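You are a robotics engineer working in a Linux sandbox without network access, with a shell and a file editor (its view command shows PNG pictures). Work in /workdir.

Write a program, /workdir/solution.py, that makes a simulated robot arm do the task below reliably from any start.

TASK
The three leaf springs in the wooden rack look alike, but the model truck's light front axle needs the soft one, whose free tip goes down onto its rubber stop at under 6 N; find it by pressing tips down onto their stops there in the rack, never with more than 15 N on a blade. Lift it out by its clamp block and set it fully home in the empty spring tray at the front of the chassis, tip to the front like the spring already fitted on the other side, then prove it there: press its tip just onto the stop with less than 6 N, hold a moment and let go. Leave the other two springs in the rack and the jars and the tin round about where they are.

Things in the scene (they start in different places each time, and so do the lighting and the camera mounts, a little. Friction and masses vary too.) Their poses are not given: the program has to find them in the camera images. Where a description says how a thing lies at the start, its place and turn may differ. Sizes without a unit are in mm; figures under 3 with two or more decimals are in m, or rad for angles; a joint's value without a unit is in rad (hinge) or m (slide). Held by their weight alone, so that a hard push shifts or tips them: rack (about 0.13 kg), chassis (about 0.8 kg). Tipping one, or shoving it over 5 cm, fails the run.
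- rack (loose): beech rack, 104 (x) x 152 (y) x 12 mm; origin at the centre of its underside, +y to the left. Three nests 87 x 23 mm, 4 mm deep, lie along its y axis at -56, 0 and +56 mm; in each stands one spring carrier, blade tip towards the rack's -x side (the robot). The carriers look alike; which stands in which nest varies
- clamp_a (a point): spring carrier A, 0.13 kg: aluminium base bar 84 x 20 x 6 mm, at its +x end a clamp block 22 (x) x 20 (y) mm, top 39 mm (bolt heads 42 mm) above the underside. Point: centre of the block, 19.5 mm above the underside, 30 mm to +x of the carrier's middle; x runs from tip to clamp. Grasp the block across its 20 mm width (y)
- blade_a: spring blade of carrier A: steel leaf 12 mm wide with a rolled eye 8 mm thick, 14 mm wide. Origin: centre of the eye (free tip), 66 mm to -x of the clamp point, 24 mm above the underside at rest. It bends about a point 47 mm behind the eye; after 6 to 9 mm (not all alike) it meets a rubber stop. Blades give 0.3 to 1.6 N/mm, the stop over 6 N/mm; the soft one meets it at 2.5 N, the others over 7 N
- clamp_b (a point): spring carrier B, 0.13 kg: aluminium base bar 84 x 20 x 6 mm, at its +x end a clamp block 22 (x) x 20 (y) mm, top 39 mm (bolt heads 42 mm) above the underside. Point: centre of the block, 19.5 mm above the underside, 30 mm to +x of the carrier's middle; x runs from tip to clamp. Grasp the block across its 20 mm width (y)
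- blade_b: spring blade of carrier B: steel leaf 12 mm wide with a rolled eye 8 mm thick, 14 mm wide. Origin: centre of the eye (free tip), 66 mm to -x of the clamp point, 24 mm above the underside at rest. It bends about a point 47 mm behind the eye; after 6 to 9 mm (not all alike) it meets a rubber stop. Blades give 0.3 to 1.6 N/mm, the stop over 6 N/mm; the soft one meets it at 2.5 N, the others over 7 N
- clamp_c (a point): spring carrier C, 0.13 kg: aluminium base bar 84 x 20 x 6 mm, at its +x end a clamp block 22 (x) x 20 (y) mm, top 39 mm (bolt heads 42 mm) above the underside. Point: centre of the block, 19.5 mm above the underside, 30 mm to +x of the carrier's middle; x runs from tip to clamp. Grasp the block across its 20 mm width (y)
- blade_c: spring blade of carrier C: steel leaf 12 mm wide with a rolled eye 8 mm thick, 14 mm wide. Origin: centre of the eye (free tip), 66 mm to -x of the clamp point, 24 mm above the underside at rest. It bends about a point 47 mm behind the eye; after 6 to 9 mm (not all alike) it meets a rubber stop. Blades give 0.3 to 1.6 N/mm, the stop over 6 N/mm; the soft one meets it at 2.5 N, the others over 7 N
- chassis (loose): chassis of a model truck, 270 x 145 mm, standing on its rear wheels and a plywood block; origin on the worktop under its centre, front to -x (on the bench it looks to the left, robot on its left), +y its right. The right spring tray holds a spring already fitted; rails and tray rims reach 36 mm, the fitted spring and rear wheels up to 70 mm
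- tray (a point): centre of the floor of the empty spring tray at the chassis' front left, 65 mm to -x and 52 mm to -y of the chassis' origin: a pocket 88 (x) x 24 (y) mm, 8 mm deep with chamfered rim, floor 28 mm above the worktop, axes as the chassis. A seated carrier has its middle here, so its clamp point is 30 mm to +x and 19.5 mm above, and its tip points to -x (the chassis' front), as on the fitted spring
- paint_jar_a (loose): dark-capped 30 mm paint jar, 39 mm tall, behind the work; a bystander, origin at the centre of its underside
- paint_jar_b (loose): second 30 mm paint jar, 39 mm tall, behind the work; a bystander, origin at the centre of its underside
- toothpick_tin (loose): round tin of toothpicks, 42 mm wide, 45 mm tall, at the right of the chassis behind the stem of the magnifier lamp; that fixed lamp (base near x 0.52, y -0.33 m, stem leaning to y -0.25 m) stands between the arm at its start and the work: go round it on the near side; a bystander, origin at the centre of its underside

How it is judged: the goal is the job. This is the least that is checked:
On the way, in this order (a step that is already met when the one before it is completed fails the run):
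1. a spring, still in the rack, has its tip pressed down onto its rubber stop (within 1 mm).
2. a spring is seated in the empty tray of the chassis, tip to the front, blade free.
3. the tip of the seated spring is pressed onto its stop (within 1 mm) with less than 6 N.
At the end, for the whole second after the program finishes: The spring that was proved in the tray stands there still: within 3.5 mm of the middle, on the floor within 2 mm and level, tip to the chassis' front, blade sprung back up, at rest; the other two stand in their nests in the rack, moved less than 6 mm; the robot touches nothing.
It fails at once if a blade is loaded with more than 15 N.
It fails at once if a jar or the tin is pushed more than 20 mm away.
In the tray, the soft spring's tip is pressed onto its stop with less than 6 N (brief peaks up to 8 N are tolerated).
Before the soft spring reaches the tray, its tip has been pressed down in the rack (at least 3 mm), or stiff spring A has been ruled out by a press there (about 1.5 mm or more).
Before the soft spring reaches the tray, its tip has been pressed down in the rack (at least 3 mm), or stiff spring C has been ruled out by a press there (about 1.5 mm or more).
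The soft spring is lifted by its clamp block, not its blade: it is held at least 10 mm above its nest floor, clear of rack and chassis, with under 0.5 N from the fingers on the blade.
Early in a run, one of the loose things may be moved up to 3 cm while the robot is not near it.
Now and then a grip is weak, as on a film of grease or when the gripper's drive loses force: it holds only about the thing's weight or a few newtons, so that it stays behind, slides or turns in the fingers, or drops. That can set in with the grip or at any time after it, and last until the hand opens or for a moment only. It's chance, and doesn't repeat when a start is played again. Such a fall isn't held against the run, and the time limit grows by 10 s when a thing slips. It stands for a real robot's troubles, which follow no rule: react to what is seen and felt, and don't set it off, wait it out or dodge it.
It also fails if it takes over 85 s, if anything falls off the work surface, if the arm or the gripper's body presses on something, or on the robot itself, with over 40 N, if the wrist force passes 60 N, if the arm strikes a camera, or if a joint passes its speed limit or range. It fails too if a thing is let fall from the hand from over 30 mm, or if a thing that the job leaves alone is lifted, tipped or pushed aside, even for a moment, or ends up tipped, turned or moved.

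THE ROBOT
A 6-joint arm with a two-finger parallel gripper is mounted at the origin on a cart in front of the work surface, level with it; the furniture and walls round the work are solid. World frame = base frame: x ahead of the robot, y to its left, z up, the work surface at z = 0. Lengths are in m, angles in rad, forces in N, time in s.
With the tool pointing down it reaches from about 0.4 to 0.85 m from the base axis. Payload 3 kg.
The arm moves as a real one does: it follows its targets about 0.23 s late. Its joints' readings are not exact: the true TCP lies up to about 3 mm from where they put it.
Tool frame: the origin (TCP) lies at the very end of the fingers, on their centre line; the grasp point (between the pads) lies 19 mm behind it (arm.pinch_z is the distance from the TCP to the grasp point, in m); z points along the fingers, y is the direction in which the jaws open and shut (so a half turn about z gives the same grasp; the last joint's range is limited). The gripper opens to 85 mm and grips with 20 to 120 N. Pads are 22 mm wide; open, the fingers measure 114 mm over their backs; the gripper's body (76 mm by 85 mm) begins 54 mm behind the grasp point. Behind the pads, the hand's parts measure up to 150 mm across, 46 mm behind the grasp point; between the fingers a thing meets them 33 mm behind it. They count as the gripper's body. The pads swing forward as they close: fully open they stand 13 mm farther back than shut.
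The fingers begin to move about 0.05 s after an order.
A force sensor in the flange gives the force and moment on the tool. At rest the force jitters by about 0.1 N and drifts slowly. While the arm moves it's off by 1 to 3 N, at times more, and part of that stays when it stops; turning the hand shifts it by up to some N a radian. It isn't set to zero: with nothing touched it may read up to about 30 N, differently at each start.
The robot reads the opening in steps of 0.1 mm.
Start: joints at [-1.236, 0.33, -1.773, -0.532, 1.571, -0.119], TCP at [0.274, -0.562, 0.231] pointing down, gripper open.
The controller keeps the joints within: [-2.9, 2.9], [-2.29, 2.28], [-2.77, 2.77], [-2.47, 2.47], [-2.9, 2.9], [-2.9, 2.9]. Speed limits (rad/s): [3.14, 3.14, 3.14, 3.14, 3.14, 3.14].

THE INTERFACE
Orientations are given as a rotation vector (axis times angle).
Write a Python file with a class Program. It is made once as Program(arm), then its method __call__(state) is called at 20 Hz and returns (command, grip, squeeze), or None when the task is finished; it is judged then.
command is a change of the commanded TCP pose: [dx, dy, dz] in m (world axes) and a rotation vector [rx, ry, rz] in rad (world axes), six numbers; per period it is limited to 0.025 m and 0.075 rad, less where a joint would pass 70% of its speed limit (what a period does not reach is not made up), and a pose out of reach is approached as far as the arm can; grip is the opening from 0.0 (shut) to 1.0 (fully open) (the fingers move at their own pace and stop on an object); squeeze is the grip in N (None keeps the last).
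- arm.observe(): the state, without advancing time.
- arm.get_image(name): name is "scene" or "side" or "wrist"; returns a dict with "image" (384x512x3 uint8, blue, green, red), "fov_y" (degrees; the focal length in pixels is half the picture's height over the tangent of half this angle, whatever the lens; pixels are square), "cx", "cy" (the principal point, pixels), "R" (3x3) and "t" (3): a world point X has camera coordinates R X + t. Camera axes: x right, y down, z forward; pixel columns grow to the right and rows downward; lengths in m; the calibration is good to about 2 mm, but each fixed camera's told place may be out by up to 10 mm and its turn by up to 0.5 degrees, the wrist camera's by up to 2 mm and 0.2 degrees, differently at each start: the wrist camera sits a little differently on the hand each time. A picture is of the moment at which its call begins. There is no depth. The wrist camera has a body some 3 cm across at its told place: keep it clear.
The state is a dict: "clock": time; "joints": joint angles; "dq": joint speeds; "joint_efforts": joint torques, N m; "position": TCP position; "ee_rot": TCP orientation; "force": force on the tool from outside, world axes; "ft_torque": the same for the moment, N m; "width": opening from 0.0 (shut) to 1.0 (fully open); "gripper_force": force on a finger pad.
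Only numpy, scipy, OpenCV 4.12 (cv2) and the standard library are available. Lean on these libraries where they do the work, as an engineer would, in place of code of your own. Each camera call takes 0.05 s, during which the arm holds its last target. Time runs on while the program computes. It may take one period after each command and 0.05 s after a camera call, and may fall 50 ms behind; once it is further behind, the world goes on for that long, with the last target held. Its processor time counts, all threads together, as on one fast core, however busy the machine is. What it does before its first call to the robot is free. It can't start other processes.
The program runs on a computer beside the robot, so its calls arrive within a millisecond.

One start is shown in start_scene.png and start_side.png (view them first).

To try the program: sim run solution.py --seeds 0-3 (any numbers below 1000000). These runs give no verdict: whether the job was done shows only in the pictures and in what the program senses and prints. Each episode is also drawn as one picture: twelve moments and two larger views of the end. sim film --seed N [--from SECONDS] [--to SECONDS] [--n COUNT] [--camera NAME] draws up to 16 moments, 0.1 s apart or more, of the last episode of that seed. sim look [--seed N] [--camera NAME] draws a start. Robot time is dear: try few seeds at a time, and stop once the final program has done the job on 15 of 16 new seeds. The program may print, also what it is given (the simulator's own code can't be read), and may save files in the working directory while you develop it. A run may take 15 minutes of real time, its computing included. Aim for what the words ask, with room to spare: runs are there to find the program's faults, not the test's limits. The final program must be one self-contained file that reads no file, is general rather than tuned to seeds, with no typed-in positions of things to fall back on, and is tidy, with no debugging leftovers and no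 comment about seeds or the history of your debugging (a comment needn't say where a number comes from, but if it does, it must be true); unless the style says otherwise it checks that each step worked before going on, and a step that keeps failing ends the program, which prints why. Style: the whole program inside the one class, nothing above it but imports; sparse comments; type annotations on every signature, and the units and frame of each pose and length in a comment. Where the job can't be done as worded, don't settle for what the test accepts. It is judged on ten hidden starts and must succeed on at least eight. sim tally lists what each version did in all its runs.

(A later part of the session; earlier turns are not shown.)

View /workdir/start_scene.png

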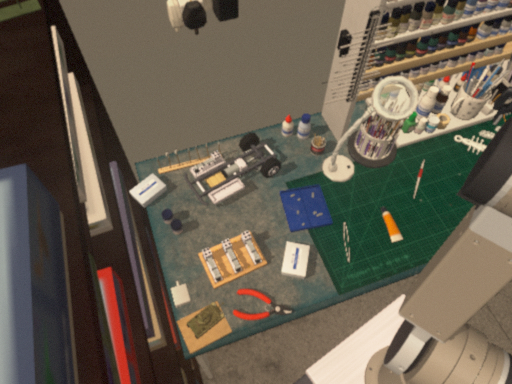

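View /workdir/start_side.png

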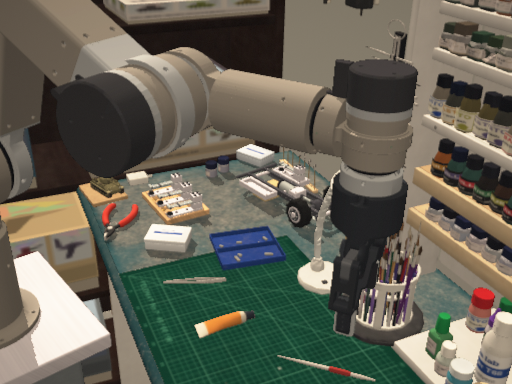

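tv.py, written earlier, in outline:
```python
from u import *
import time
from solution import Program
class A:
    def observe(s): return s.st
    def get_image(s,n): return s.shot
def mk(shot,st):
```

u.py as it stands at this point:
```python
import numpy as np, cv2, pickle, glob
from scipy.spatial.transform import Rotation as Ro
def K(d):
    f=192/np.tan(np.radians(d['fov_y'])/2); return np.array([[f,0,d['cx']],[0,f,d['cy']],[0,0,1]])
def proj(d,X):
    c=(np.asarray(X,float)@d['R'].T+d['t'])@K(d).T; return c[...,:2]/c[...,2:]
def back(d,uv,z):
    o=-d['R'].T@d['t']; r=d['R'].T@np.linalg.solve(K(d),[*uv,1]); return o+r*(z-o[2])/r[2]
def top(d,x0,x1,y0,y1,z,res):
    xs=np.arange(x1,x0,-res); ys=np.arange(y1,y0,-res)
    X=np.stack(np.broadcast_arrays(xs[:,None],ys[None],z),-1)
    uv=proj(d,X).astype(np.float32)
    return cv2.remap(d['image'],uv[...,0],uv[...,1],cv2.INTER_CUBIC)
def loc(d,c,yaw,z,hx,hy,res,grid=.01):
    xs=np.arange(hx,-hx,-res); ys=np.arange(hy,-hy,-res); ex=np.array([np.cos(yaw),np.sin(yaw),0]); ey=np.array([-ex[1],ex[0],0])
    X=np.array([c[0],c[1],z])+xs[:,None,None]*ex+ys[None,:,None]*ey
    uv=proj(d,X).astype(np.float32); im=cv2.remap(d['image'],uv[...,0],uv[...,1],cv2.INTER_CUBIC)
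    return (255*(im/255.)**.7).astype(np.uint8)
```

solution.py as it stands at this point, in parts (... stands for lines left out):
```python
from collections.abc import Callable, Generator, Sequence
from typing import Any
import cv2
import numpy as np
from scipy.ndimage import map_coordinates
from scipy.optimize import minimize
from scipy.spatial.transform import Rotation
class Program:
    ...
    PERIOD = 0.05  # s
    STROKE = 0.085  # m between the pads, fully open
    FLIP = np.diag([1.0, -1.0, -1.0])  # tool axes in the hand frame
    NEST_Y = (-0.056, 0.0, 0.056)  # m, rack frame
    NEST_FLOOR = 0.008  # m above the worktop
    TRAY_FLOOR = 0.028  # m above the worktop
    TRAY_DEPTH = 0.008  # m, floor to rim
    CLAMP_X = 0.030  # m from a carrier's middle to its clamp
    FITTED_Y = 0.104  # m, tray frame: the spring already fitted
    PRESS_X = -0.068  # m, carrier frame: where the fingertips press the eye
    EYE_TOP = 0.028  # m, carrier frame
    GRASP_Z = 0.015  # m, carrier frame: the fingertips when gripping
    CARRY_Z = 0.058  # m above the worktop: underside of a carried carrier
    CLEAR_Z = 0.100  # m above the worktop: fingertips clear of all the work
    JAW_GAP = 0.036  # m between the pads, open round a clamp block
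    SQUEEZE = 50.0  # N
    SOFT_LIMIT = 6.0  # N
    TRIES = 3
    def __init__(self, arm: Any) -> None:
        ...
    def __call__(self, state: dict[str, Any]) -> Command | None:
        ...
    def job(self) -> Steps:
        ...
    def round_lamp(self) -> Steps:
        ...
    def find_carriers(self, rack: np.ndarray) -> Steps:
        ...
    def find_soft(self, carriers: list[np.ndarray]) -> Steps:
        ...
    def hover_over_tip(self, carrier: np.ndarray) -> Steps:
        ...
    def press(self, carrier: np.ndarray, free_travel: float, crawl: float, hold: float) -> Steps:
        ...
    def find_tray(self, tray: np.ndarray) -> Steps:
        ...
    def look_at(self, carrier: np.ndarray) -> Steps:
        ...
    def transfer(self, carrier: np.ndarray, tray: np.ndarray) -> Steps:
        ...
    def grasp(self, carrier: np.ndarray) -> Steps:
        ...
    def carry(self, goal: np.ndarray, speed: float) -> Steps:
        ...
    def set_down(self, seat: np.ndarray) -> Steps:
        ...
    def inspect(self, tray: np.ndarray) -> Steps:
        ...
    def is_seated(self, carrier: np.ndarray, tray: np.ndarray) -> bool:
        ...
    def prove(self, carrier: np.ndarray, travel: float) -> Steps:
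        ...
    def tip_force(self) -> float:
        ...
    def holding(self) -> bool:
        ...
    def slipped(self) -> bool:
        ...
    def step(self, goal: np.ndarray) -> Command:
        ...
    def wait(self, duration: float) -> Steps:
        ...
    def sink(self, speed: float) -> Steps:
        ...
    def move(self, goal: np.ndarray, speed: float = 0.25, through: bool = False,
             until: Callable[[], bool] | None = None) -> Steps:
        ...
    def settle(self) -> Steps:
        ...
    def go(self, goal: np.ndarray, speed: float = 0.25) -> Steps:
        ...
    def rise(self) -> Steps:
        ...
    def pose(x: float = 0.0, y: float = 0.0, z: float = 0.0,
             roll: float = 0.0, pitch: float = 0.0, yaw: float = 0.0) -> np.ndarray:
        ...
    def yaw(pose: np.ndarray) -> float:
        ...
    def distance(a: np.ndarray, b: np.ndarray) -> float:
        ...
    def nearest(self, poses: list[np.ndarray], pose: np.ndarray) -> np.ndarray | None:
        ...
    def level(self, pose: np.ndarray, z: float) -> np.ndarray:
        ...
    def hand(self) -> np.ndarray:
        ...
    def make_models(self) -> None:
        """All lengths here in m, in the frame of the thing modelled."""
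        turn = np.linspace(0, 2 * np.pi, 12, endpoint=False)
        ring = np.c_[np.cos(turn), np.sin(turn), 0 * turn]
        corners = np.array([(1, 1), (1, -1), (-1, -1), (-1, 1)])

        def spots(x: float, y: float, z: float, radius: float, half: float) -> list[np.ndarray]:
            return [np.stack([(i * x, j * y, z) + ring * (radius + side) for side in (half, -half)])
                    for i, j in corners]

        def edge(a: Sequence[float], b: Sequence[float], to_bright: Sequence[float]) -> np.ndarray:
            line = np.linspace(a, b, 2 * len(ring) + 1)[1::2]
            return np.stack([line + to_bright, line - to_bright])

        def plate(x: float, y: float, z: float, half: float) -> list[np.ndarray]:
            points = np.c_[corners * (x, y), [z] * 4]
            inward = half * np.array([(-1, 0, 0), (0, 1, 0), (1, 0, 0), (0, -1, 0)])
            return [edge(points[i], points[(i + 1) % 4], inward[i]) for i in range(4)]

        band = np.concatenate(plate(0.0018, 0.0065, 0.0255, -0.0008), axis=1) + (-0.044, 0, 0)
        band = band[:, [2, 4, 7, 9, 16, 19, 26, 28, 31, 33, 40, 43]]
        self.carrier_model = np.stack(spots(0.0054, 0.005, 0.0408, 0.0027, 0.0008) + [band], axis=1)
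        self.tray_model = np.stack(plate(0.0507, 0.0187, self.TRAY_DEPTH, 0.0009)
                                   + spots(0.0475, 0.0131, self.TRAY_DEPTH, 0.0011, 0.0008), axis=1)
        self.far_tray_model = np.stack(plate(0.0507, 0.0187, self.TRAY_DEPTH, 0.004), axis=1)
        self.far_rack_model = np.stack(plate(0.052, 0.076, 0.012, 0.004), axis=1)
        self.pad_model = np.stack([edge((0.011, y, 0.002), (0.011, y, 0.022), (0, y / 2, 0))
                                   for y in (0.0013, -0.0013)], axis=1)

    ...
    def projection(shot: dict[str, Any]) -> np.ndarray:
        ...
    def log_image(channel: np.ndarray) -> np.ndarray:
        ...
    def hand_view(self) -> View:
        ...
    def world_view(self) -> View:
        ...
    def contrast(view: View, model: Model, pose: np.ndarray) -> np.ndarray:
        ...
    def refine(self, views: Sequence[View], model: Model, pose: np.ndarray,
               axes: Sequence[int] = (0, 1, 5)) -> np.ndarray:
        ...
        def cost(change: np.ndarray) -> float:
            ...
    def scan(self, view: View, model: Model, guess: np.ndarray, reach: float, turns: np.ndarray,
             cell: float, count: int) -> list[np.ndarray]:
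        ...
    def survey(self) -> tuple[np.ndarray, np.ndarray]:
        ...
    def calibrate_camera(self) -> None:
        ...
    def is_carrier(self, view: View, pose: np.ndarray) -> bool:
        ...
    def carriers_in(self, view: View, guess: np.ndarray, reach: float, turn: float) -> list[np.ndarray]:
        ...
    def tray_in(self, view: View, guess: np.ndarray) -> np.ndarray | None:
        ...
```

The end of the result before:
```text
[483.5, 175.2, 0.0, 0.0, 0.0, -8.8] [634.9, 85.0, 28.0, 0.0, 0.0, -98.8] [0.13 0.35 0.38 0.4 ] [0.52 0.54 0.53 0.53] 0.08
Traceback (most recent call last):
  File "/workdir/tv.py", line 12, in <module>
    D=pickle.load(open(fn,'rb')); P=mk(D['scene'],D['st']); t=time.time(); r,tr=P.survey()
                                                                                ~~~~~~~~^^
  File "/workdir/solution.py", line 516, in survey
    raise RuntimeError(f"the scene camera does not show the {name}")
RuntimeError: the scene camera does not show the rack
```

```bash
cd /workdir; python3 - <<'E'
from tv import *
np.set_printoptions(linewidth=200,suppress=True)
T=[]
for fn in sorted(glob.glob('d/s_*')):
    D=pickle.load(open(fn,'rb')); P=mk(D['scene'],D['st'])
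    b,g,rd=[P.log_image(c) for c in cv2.split(D['scene']['image'])]; pr=P.projection(D['scene'])
    be=np.clip(np.minimum(rd-b,2*(g-b)),.1,.6); T.append(((be[100:370,100:370]-.1)*500).astype(np.uint8))
    for im,m,gu in ((be,P.far_rack_model,P.pose(.6)),(b,P.far_tray_model,P.pose(.6,0,.028,yaw=-np.pi/2))):
        ps=P.scan((im,pr),m,gu,.28,np.radians(np.arange(-40,41,4)),.002,12); c=P.contrast((im,pr),m,np.array(ps)); q=c.min(1)+c.mean(1)
        print([(f(ps[i])[:2],c[i].astype(float).round(2).tolist()) for i in np.argsort(-q)[:3]])
cv2.imwrite('o.png',np.vstack([np.hstack(T[:4]),np.hstack(T[4:])]))
E
```

View /workdir/o.png

```text
[([484.0, 176.0], [0.14, 0.29, 0.36, 0.43]), ([480.0, 146.0], [0.15, 0.0, 0.3, 0.36]), ([488.0, 204.0], [0.15, 0.38, 0.31, -0.01])]
[([634.0, 86.0], [0.49, 0.57, 0.52, 0.48]), ([736.0, 70.0], [0.33, 0.43, 0.4, 0.2]), ([772.0, 232.0], [0.22, 0.15, 0.67, 0.24])]
[([558.0, 92.0], [0.0, 0.28, 0.36, 0.31]), ([554.0, 62.0], [0.03, 0.02, 0.26, 0.33]), ([764.0, 106.0], [0.23, 0.15, 0.12, 0.03])]
[([656.0, 74.0], [0.55, 0.55, 0.61, 0.46]), ([780.0, 236.0], [0.19, 0.18, 0.78, 0.25]), ([702.0, 102.0], [0.64, 0.16, 0.32, 0.2])]
[([538.0, 122.0], [0.13, 0.26, 0.38, 0.38]), ([534.0, 152.0], [0.15, 0.35, 0.31, 0.0]), ([542.0, 90.0], [0.08, 0.0, 0.33, 0.32])]
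[([654.0, 88.0], [0.43, 0.6, 0.58, 0.5]), ([780.0, 236.0], [0.21, 0.18, 0.8, 0.27]), ([686.0, 2.0], [0.22, 0.2, 0.56, 0.32])]
[([470.0, 150.0], [0.09, 0.33, 0.42, 0.41]), ([474.0, 180.0], [0.17, 0.38, 0.28, 0.0]), ([468.0, 120.0], [0.15, 0.0, 0.25, 0.39])]
[([640.0, 90.0], [0.64, 0.61, 0.51, 0.53]), ([770.0, 246.0], [0.18, 0.2, 0.81, 0.25]), ([678.0, 8.0], [0.16, 0.19, 0.6, 0.3])]
[([522.0, 124.0], [0.1, 0.34, 0.38, 0.38]), ([514.0, 94.0], [0.1, 0.01, 0.3, 0.39]), ([530.0, 154.0], [0.09, 0.38, 0.31, 0.0])]
[([624.0, 86.0], [0.41, 0.63, 0.61, 0.53]), ([728.0, 90.0], [0.24, 0.46, 0.44, 0.21]), ([774.0, 238.0], [0.26, 0.18, 0.65, 0.24])]
[([502.0, 120.0], [0.08, 0.28, 0.38, 0.31]), ([502.0, 88.0], [0.12, 0.0, 0.25, 0.34]), ([504.0, 150.0], [0.09, 0.35, 0.32, -0.01])]
[([628.0, 66.0], [0.48, 0.63, 0.64, 0.53]), ([676.0, 98.0], [0.68, 0.22, 0.17, 0.27]), ([674.0, -26.0], [0.64, 0.19, 0.19, 0.21])]
[([488.0, 124.0], [0.08, 0.27, 0.42, 0.34]), ([492.0, 154.0], [0.09, 0.32, 0.35, -0.0]), ([484.0, 94.0], [0.07, 0.0, 0.34, 0.3])]
[([622.0, 144.0], [0.45, 0.59, 0.62, 0.5]), ([728.0, 146.0], [0.27, 0.32, 0.48, 0.3]), ([668.0, 64.0], [0.24, 0.19, 0.55, 0.29])]
[([568.0, 200.0], [0.12, 0.38, 0.39, 0.45]), ([574.0, 228.0], [0.11, 0.36, 0.33, -0.0]), ([564.0, 172.0], [0.17, -0.0, 0.25, 0.38])]
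[([628.0, 30.0], [0.56, 0.61, 0.66, 0.54]), ([662.0, -54.0], [0.25, 0.17, 0.58, 0.35]), ([730.0, 18.0], [0.33, 0.44, 0.4, 0.09])]
```

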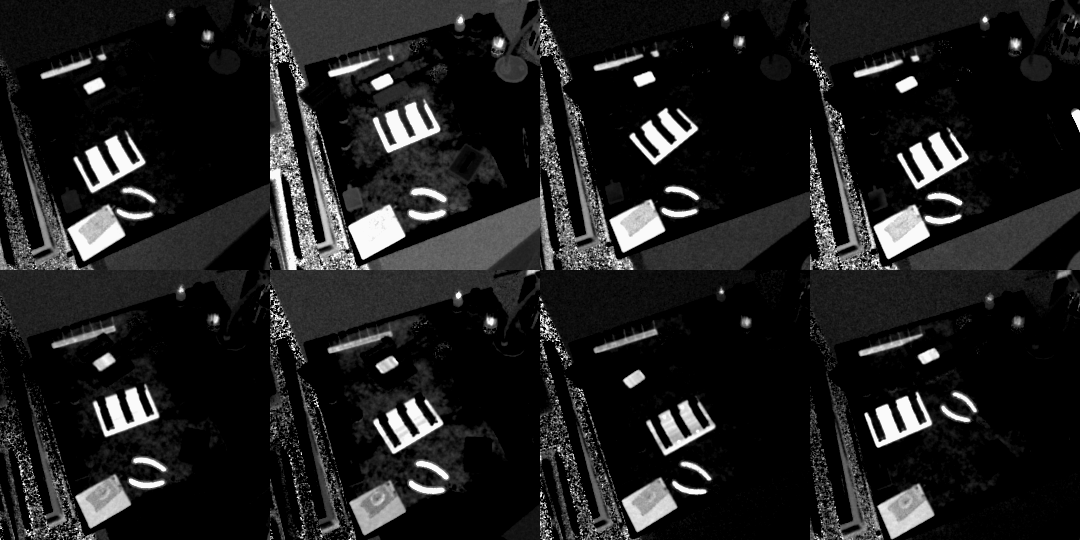

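```bash
cd /workdir; python3 - <<'E'
s=open('solution.py').read()
s=s.replace('''        self.far_rack_model = np.stack(plate(0.052, 0.076, 0.012, 0.004), axis=1)
''','''        # From afar the carriers hide the rack's back edge and leave stripes of wood between them.
        stripes = [edge((-0.03, y, 0.012), (0.03, y, 0.012), (0, side, 0))
                   for y, side in ((0.042, -0.014), (0.014, 0.014), (-0.014, -0.014), (-0.042, 0.014))]
        self.far_rack_model = np.stack(plate(0.052, 0.076, 0.012, 0.004)[1:] + stripes, axis=1)
''')
open('solution.py','w').write(s)
E
python3 tv.py | grep -v pads | awk 'NR<9 || /held/'; cat solution.py rec.py > t.py; sim run t.py --seeds 0-2
```

```text
[481.7, 175.5, 0.0, 0.0, 0.0, -8.5] [634.9, 85.0, 28.0, 0.0, 0.0, -98.8] [0.35 0.42 0.4  0.46 0.46 0.46 0.46] [0.52 0.54 0.53 0.53] 0.08
[557.5, 91.9, 0.0, 0.0, 0.0, -10.8] [655.3, 74.7, 28.0, 0.0, 0.0, -93.9] [0.29 0.37 0.31 0.42 0.42 0.42 0.42] [0.53 0.57 0.63 0.46] 0.08
[535.7, 121.6, 0.0, 0.0, 0.0, 8.2] [654.4, 87.3, 28.0, 0.0, 0.0, -98.1] [0.27 0.44 0.38 0.46 0.46 0.46 0.46] [0.46 0.58 0.58 0.51] 0.07
[468.7, 149.8, 0.0, 0.0, 0.0, -4.2] [639.7, 89.7, 28.0, 0.0, 0.0, -94.0] [0.35 0.44 0.39 0.46 0.46 0.46 0.46] [0.65 0.62 0.5  0.52] 0.07
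[521.1, 124.2, 0.0, 0.0, 0.0, -15.2] [624.5, 85.4, 28.0, 0.0, 0.0, -86.6] [0.34 0.4  0.38 0.46 0.46 0.46 0.46] [0.43 0.62 0.61 0.55] 0.07
[501.1, 120.9, 0.0, 0.0, 0.0, -2.9] [628.0, 66.8, 28.0, 0.0, 0.0, -89.3] [0.24 0.4  0.37 0.45 0.45 0.45 0.45] [0.45 0.67 0.7  0.59] 0.07
[487.4, 124.5, 0.0, 0.0, 0.0, -7.9] [622.4, 143.1, 28.0, 0.0, 0.0, -87.9] [0.26 0.43 0.36 0.39 0.39 0.39 0.39] [0.49 0.59 0.61 0.55] 0.07
[566.4, 199.6, 0.0, 0.0, 0.0, -10.9] [627.3, 30.3, 28.0, 0.0, 0.0, -95.8] [0.4  0.43 0.44 0.45 0.44 0.44 0.45] [0.57 0.66 0.68 0.55] 0.08
  held 0.06965899467468262 [2.1, 1.1, -12.2, 0.0, 0.2, 0.0] [0.6892523  0.6945277  0.6688226  0.68656015 0.51539916]
  held 0.06135201454162598 [2.1, 1.1, -12.2, 0.0, 0.1, 0.0] [0.68400216 0.67726666 0.66412723 0.68754816 0.48155984]
seed 0: ran (44.6 s)
  peaks (forces smoothed over 0.04 s; joint_speed as a share of its limit): {'wrist_N': 7.07, 'joint_speed': 0.33}
  printed:
    Nest 0: 6.2 N at 6.8 mm, short of the stop
    Nest 1: 6.5 N at 4.6 mm, short of the stop
    Nest 2: 2.4 N at 7.6 mm, on the stop
    seat [0.8 0.8 0. ] [0.  0.  0.3]
    Proved: stop met at 2.4 N, held at 4.3 N
    round_lamp@0.0 find_carriers@1.2 find_soft@3.5 find_tray@20.6 look_at@23.4 transfer@25.8 inspect@35.7 prove@36.7 @43.3
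    /workdir/d/r_23784496583.pkl worktop -0.8 shift 0.6 peak rack 6.9 tray 4.3
seed 1: ran (34.5 s)
  peaks (forces smoothed over 0.04 s; joint_speed as a share of its limit): {'wrist_N': 4.33, 'joint_speed': 0.43}
  printed:
    Nest 0: 2.4 N at 7.5 mm, on the stop
    seat [0.5 0.5 0. ] [0.  0.  0.4]
    Proved: stop met at 2.4 N, held at 4.2 N
    round_lamp@0.0 find_carriers@1.2 find_soft@3.2 find_tray@10.6 look_at@13.2 transfer@15.5 inspect@25.4 prove@26.4 @33.2
    /workdir/d/r_23774020059.pkl worktop -0.9 shift 2.6 peak rack 3.7 tray 4.2
seed 2: ran (34.9 s)
  peaks (forces smoothed over 0.04 s; joint_speed as a share of its limit): {'wrist_N': 4.45, 'joint_speed': 0.41}
  printed:
    Nest 0: 2.5 N at 7.5 mm, on the stop
    seat [0.5 0.8 0. ] [ 0.   0.  -0.2]
    Proved: stop met at 2.4 N, held at 4.3 N
    round_lamp@0.0 find_carriers@1.2 find_soft@3.4 find_tray@10.8 look_at@13.5 transfer@15.9 inspect@25.8 prove@26.8 @33.6
    /workdir/d/r_23780455974.pkl worktop -1.1 shift 0.9 peak rack 3.8 tray 4.3
seed 0 drawn, picture: /workdir/pics/film_14_0.png
seed 1 drawn, picture: /workdir/pics/film_14_1.png
seed 2 drawn, picture: /workdir/pics/film_14_2.png
3 run
```

View /workdir/pics/film_14_0.png

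```bash
cd /workdir; cat > show.py <<'E'
import sys
from u import *
np.set_printoptions(linewidth=200,suppress=True)
L,I=pickle.load(open(sys.argv[1],'rb')); t0,t1=map(float,sys.argv[2:4]); k=int(sys.argv[4]) if len(sys.argv)>4 else 2
l=[a for a in L if t0<=a['clock']<=t1]; f0=l[0]['force']; m0=l[0]['ft_torque']
for a in l[::k]: print('%.2f'%a['clock'],(a['position']*1e3).round(1),((a['position']-a['cmd'][:3,3])*1e3).round(1),'F',(a['force']-f0).round(1),'M',(a['ft_torque']-m0).round(2),'w%.1f g%.1f'%(a['width']*85,a['gripper_force']),a['tag'])
J=[d for d in I if t0<=d['st']['clock']<=t1]
if len(J)>16: J=[J[int(i)] for i in np.linspace(0,len(J)-1,16)]
ims=[]
for d in J:
    im=(255*(d['image']/255.)**.7).astype(np.uint8); cv2.putText(im,'%.2f %s'%(d['st']['clock'],d['who'][-45:]),(3,15),0,.5,(0,255,255)); ims.append(im)
while len(ims)%4: ims.append(ims[0]*0)
if ims: cv2.imwrite('o.png',np.vstack([np.hstack(ims[i:i+4]) for i in range(0,len(ims),4)]))
E
python3 show.py d/r_23784496583.pkl 25.5 37 3
```

View /workdir/o.png

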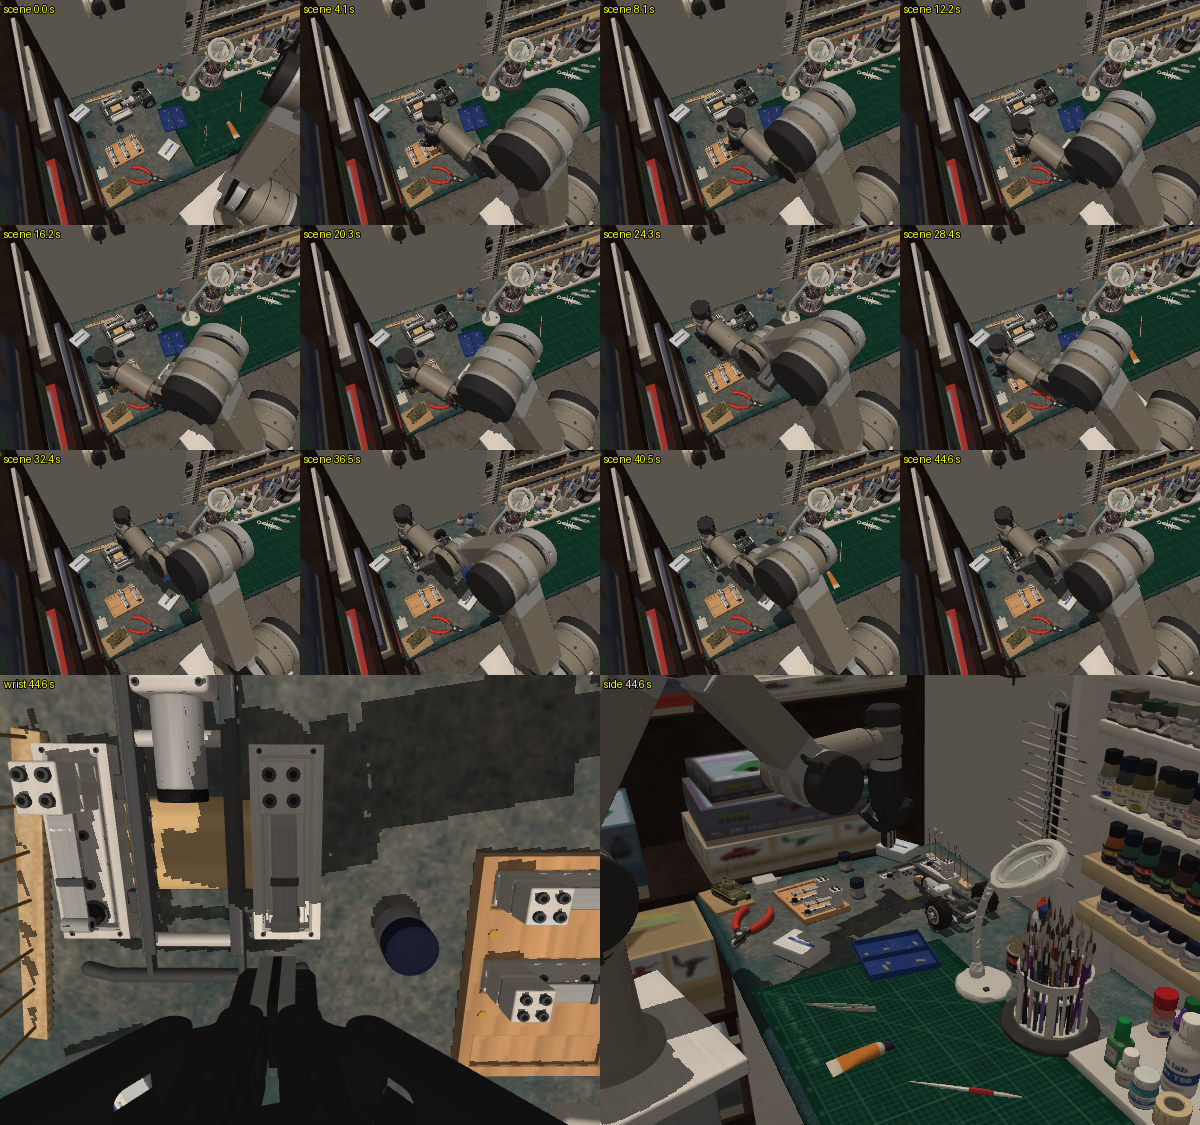

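```text
25.50 [483.  230.6  85.9] [ 2.5 -3.3 -1.3] F [0. 0. 0.] M [0. 0. 0.] w36.0 g0.0 look_at/go/settle
25.65 [481.5 232.5  86.9] [ 0.9 -1.4 -0.3] F [ 0.4 -0.4 -0.4] M [-0.02 -0.04 -0.  ] w36.0 g0.0 look_at/go/settle
25.80 [480.9 233.3  87.4] [-4.3  0.1  2.9] F [-0.2 -0.5  0. ] M [-0.01 -0.01 -0.03] w36.0 g0.0 transfer/grasp/go/move
26.00 [480.9 233.7  87.8] [-29.3   4.   17.9] F [-0.1 -0.5  1.2] M [-0.03 -0.01 -0.01] w36.0 g0.0 transfer/grasp/go/move
26.15 [491.1 235.   81.1] [-39.    8.2  22.9] F [-1.  -0.5  0. ] M [0.01 0.04 0.  ] w36.0 g0.0 transfer/grasp/go/move
26.30 [510.7 232.9  69.6] [-19.3   6.1  11.4] F [ 0.4 -0.1 -1.2] M [-0.02 -0.03 -0.01] w36.0 g0.0 transfer/grasp/go/settle
26.45 [522.9 230.1  62.7] [-7.2  3.3  4.4] F [ 0.3 -0.3 -0.6] M [-0.02 -0.02 -0.01] w36.0 g0.0 transfer/grasp/go/settle
26.60 [527.7 228.1  60. ] [-2.4  1.2  1.8] F [-0.8 -0.6 -0.5] M [-0.03 -0.   -0.01] w36.0 g0.0 transfer/grasp/go/settle
26.75 [529.4 227.   59.2] [-0.7  0.2  0.9] F [-0.1 -0.5 -0.5] M [-0.02 -0.01 -0.01] w36.0 g0.0 transfer/grasp/go/settle
26.90 [529.9 226.6  58.9] [-0.2 -0.2  4.9] F [-0.7 -0.8 -0.1] M [-0.02  0.01 -0.03] w36.0 g0.0 transfer/grasp/move
27.05 [530.2 226.5  57. ] [ 0.1 -0.3  9.6] F [-0.1 -0.1 -0.3] M [-0.01 -0.03 -0.02] w36.0 g0.0 transfer/grasp/move
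27.20 [530.3 226.5  52.5] [ 0.2 -0.3 13.7] F [-0.7 -0.1  0.4] M [-0.01 -0.   -0.01] w36.0 g0.0 transfer/grasp/move
27.35 [530.2 226.5  45.5] [ 0.1 -0.4 14.9] F [-0.  -0.1 -0.1] M [-0.   -0.01 -0.01] w36.0 g0.0 transfer/grasp/move
27.50 [529.9 226.4  37.3] [-0.2 -0.5 12.4] F [0.1 0.8 0.4] M [ 0.   -0.03 -0.01] w36.0 g0.0 transfer/grasp/move
27.65 [530.4 226.5  30.5] [ 0.3 -0.3  8.3] F [-0.4 -0.2 -0.1] M [-0.02  0.01  0.  ] w36.0 g0.0 transfer/grasp/settle
27.80 [530.3 226.5  25.5] [ 0.2 -0.4  3.3] F [-0.5 -0.2  0.3] M [-0.01  0.01 -0.02] w36.0 g0.0 transfer/grasp/settle
27.95 [530.3 226.5  23.6] [ 0.2 -0.4  1.3] F [-0.5 -0.4  0.4] M [-0.02  0.   -0.  ] w36.0 g0.0 transfer/grasp/settle
28.10 [530.3 226.5  23. ] [ 0.2 -0.4  0.8] F [-0.1 -0.1  0.5] M [ 0.   -0.   -0.02] w36.0 g0.0 transfer/grasp/wait
28.25 [530.5 226.5  23.1] [ 0.4 -0.3  0.9] F [-1.   0.   3.2] M [-0.05  0.23 -0.  ] w18.9 g52.4 transfer/grasp/wait
28.40 [530.5 226.5  23.1] [ 0.4 -0.3  0.9] F [-0.2  0.1  0.3] M [-0.02  0.01 -0.  ] w18.9 g51.8 transfer/grasp/wait
28.60 [530.5 226.5  23.1] [ 0.4 -0.3 -2.7] F [0.2 0.2 0.3] M [-0.01 -0.   -0.02] w18.9 g51.8 transfer/carry/move
28.80 [530.5 226.5  23.1] [  0.4  -0.3 -10.1] F [0.1 0.1 0.3] M [-0.02  0.02 -0.02] w18.9 g51.8 transfer/carry/move
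29.00 [530.7 226.6  29.1] [  0.5  -0.2 -14.6] F [ 0.6 -0.3 -1.7] M [-0.03 -0.03 -0.03] w18.9 g51.6 transfer/carry/move
29.20 [531.7 226.9  40. ] [  1.4   0.1 -15.5] F [-0.  -0.6 -2.2] M [-0.04 -0.03 -0.02] w18.9 g51.6 transfer/carry/move
29.40 [531.9 226.9  51.6] [  1.6   0.1 -13.4] F [-0.3 -0.3 -2.4] M [-0.03 -0.02 -0.03] w18.9 g51.6 transfer/carry/move
29.60 [531.4 227.1  61.8] [ 1.1  0.3 -9.7] F [-0.4 -0.3 -3.2] M [-0.05 -0.03 -0.01] w18.9 g51.6 transfer/carry/move
29.80 [530.8 226.9  69.1] [-3.6  6.8 -4.1] F [-0.2  0.6 -1.9] M [ 0.   -0.04 -0.02] w18.9 g51.6 transfer/carry/move
30.00 [531.6 222.6  71.9] [-9.5 13.9 -1.3] F [ 0.   0.7 -2.6] M [ 0.01 -0.02 -0.01] w18.9 g51.6 transfer/carry/move
30.20 [534.4 212.6  70.8] [-15.2  18.   -2.3] F [-1.1  0.6 -3. ] M [ 0.    0.09 -0.02] w18.9 g51.6 transfer/carry/move
30.40 [542.6 200.3  72.9] [-17.5  23.4  -0.2] F [ 1.   0.7 -1.5] M [ 0.02 -0.03 -0.01] w18.9 g51.6 transfer/carry/move
30.60 [553.3 184.7  76.1] [-19.3  28.7   2.9] F [ 2.   1.3 -1. ] M [ 0.09 -0.06 -0.01] w18.9 g51.6 transfer/carry/move
30.80 [564.9 165.4  76.2] [-21.3  32.3   3.1] F [ 1.6  1.8 -1.8] M [ 0.07 -0.03 -0.01] w18.9 g51.6 transfer/carry/move
31.00 [577.9 143.7  76.3] [-21.9  33.4   3.1] F [ 3.1  2.1 -1.4] M [ 0.1  -0.09 -0.01] w18.9 g51.6 transfer/carry/move
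31.20 [591.5 121.1  76.3] [-20.8  31.7   3.2] F [ 3.8  2.  -1.7] M [ 0.11 -0.1   0.01] w18.9 g51.6 transfer/carry/move
31.40 [604.4  99.4  76.4] [-18.4  27.7   3.2] F [ 4.8  1.1 -1.8] M [ 0.11 -0.11 -0.01] w18.9 g51.6 transfer/carry/move
31.60 [615.8  80.2  76.4] [-15.5  22.7   3.3] F [ 5.6  1.  -1.7] M [ 0.15 -0.12  0.02] w18.9 g51.6 transfer/carry/move
31.80 [625.2  64.3  76.4] [-12.8  18.1   3.3] F [ 6.6  0.5 -1.5] M [ 0.11 -0.17  0.03] w18.9 g51.6 transfer/carry/move
32.00 [632.8  51.6  76.5] [-9.3 12.1  4.6] F [ 6.7  1.2 -1.9] M [ 0.15 -0.18  0.05] w18.9 g51.6 transfer/set_down/carry/move
32.20 [638.6  42.4  75.6] [-3.4  2.9 10.5] F [ 6.9  0.6 -1.7] M [ 0.14 -0.2   0.02] w18.9 g51.6 transfer/set_down/carry/move
32.40 [639.3  40.1  67.6] [-2.7  0.6 10.4] F [ 7.4  0.8 -2.4] M [ 0.14 -0.19  0.04] w18.9 g51.6 transfer/set_down/carry/move
32.60 [641.1  39.7  60.7] [-1.   0.2  6.6] F [ 7.1 -1.  -0.9] M [ 0.1  -0.2   0.02] w18.9 g51.6 transfer/set_down/settle
32.75 [641.6  39.6  56.7] [-0.5  0.1  2.6] F [ 7.5  0.1 -0.3] M [ 0.14 -0.2   0.05] w18.9 g51.6 transfer/set_down/settle
32.90 [641.9  39.5  55.2] [-0.2  0.   1. ] F [ 6.3  0.1 -0.8] M [ 0.14 -0.17  0.03] w18.9 g51.6 transfer/set_down/settle
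33.05 [642.   39.5  54.8] [-0.   0.   1.8] F [ 6.7  0.2 -0.5] M [ 0.13 -0.18  0.04] w18.9 g51.6 transfer/set_down/sink
33.20 [642.1  39.5  54.2] [0.1 0.  2.5] F [ 7.1 -0.1 -0.6] M [ 0.13 -0.19  0.04] w18.9 g51.6 transfer/set_down/sink
33.35 [642.1  39.5  53.2] [0.1 0.  2.7] F [ 8.1  0.  -1.1] M [ 0.13 -0.23  0.04] w18.9 g51.6 transfer/set_down/sink
33.50 [642.2  39.5  52.1] [0.1 0.  2.7] F [ 7.4  0.5 -1.2] M [ 0.16 -0.2   0.03] w18.9 g51.6 transfer/set_down/sink
33.65 [642.2  39.5  50.9] [0.2 0.  2.7] F [ 7.6  0.3 -1.6] M [ 0.14 -0.19  0.05] w18.9 g51.6 transfer/set_down/sink
33.80 [642.2  39.2  49.7] [ 0.2 -0.3  2.8] F [ 7.8  0.1 -1.2] M [ 0.14 -0.23  0.03] w18.9 g51.6 transfer/set_down/sink
33.95 [642.2  39.2  48.5] [ 0.2 -0.3  2.8] F [ 7.1 -0.5 -0.8] M [ 0.11 -0.2   0.03] w18.9 g51.6 transfer/set_down/sink
34.10 [642.2  39.2  47.3] [ 0.2 -0.3  2.8] F [ 7.4 -0.1 -1.2] M [ 0.12 -0.2   0.03] w18.9 g51.6 transfer/set_down/sink
34.25 [642.2  39.2  46.1] [ 0.1 -0.3  2.5] F [ 7.3 -0.5 -1. ] M [ 0.14 -0.19  0.04] w18.9 g51.6 transfer/set_down/sink
34.40 [642.2  39.2  45. ] [ 0.1 -0.3  2. ] F [ 8.1 -0.4 -1.7] M [ 0.11 -0.23  0.03] w18.9 g51.6 transfer/set_down/sink
34.55 [642.2  39.2  44.1] [ 0.1 -0.3  1.4] F [ 7.3 -0.4 -0.6] M [ 0.1  -0.22  0.02] w18.9 g51.6 transfer/set_down/sink
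34.70 [642.1  39.2  43.6] [ 0.1 -0.3  1.2] F [ 7.5  0.3 -0.3] M [ 0.15 -0.21  0.06] w18.9 g51.6 transfer/set_down/sink
34.85 [642.2  39.2  43.3] [ 0.2 -0.3  1.2] F [ 7.4 -0.   1. ] M [ 0.1  -0.12  0.04] w18.9 g51.8 transfer/set_down/sink
35.00 [642.2  39.2  43.1] [ 0.2 -0.3  1. ] F [7.6 0.1 0.1] M [ 0.17 -0.21  0.04] w24.8 g0.0 transfer/wait
35.15 [642.1  39.2  42.7] [ 0.  -0.3  0.6] F [ 7.8  0.  -0.2] M [ 0.16 -0.22  0.04] w36.0 g0.0 transfer/wait
35.30 [642.   39.2  42.6] [ 0.  -0.3 -6.7] F [ 7.4  0.1 -0. ] M [ 0.15 -0.22  0.04] w36.0 g0.0 transfer/rise/move
35.45 [642.   39.2  42.7] [ -0.   -0.3 -28.4] F [ 7.1  0.  -1.8] M [ 0.15 -0.2   0.05] w36.0 g0.0 transfer/rise/move
35.60 [641.6  39.3  54.4] [ -0.4  -0.2 -38.4] F [ 7.2  0.2 -1.6] M [ 0.16 -0.19  0.03] w36.0 g0.0 transfer/rise/move
35.75 [642.5  39.2  75. ] [ -1.4 -13.2 -26.4] F [ 7.6 -0.3 -1.3] M [ 0.14 -0.21  0.03] w36.0 g0.0 inspect/go/move
35.90 [643.6  40.   91.8] [ -5.1 -46.1 -13.1] F [ 7.5 -1.8  0.5] M [ 0.03 -0.21  0.03] w36.0 g0.0 inspect/go/move
36.05 [646.5  59.9 100.1] [ -5.5 -49.2  -7.1] F [ 7.5 -0.7  0.2] M [ 0.12 -0.21  0.03] w36.0 g0.0 inspect/go/move
36.20 [650.3  88.1 106.3] [ -1.7 -21.   -0.9] F [ 6.7  1.2 -0.3] M [ 0.28 -0.21  0.03] w36.0 g0.0 inspect/go/settle
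36.35 [652.3 102.9 110.1] [ 0.3 -6.1  2.8] F [ 6.2 -0.9 -0.3] M [ 0.16 -0.17  0.02] w36.0 g0.0 inspect/go/settle
36.50 [652.8 107.3 110.9] [ 0.8 -1.8  3.7] F [ 7.5  0.  -0.3] M [ 0.15 -0.18  0.03] w36.0 g0.0 inspect/go/settle
36.65 [652.4 108.3 109.2] [ 0.4 -0.7  2. ] F [ 6.7 -0.3 -0.4] M [ 0.15 -0.2   0.04] w36.0 g0.0 inspect/go/settle
36.85 [652.1 108.6 107.8] [ 0.   2.2 19.1] F [ 7.3 -0.2  1.4] M [ 0.14 -0.23  0.02] w30.1 g0.0 prove/hover_over_tip/go/move
37.00 [652.8 108.7  99.6] [ 0.7  2.3 28.8] F [ 7.8 -0.1  0.3] M [ 0.14 -0.2   0.04] w7.9 g0.0 prove/hover_over_tip/go/move
```

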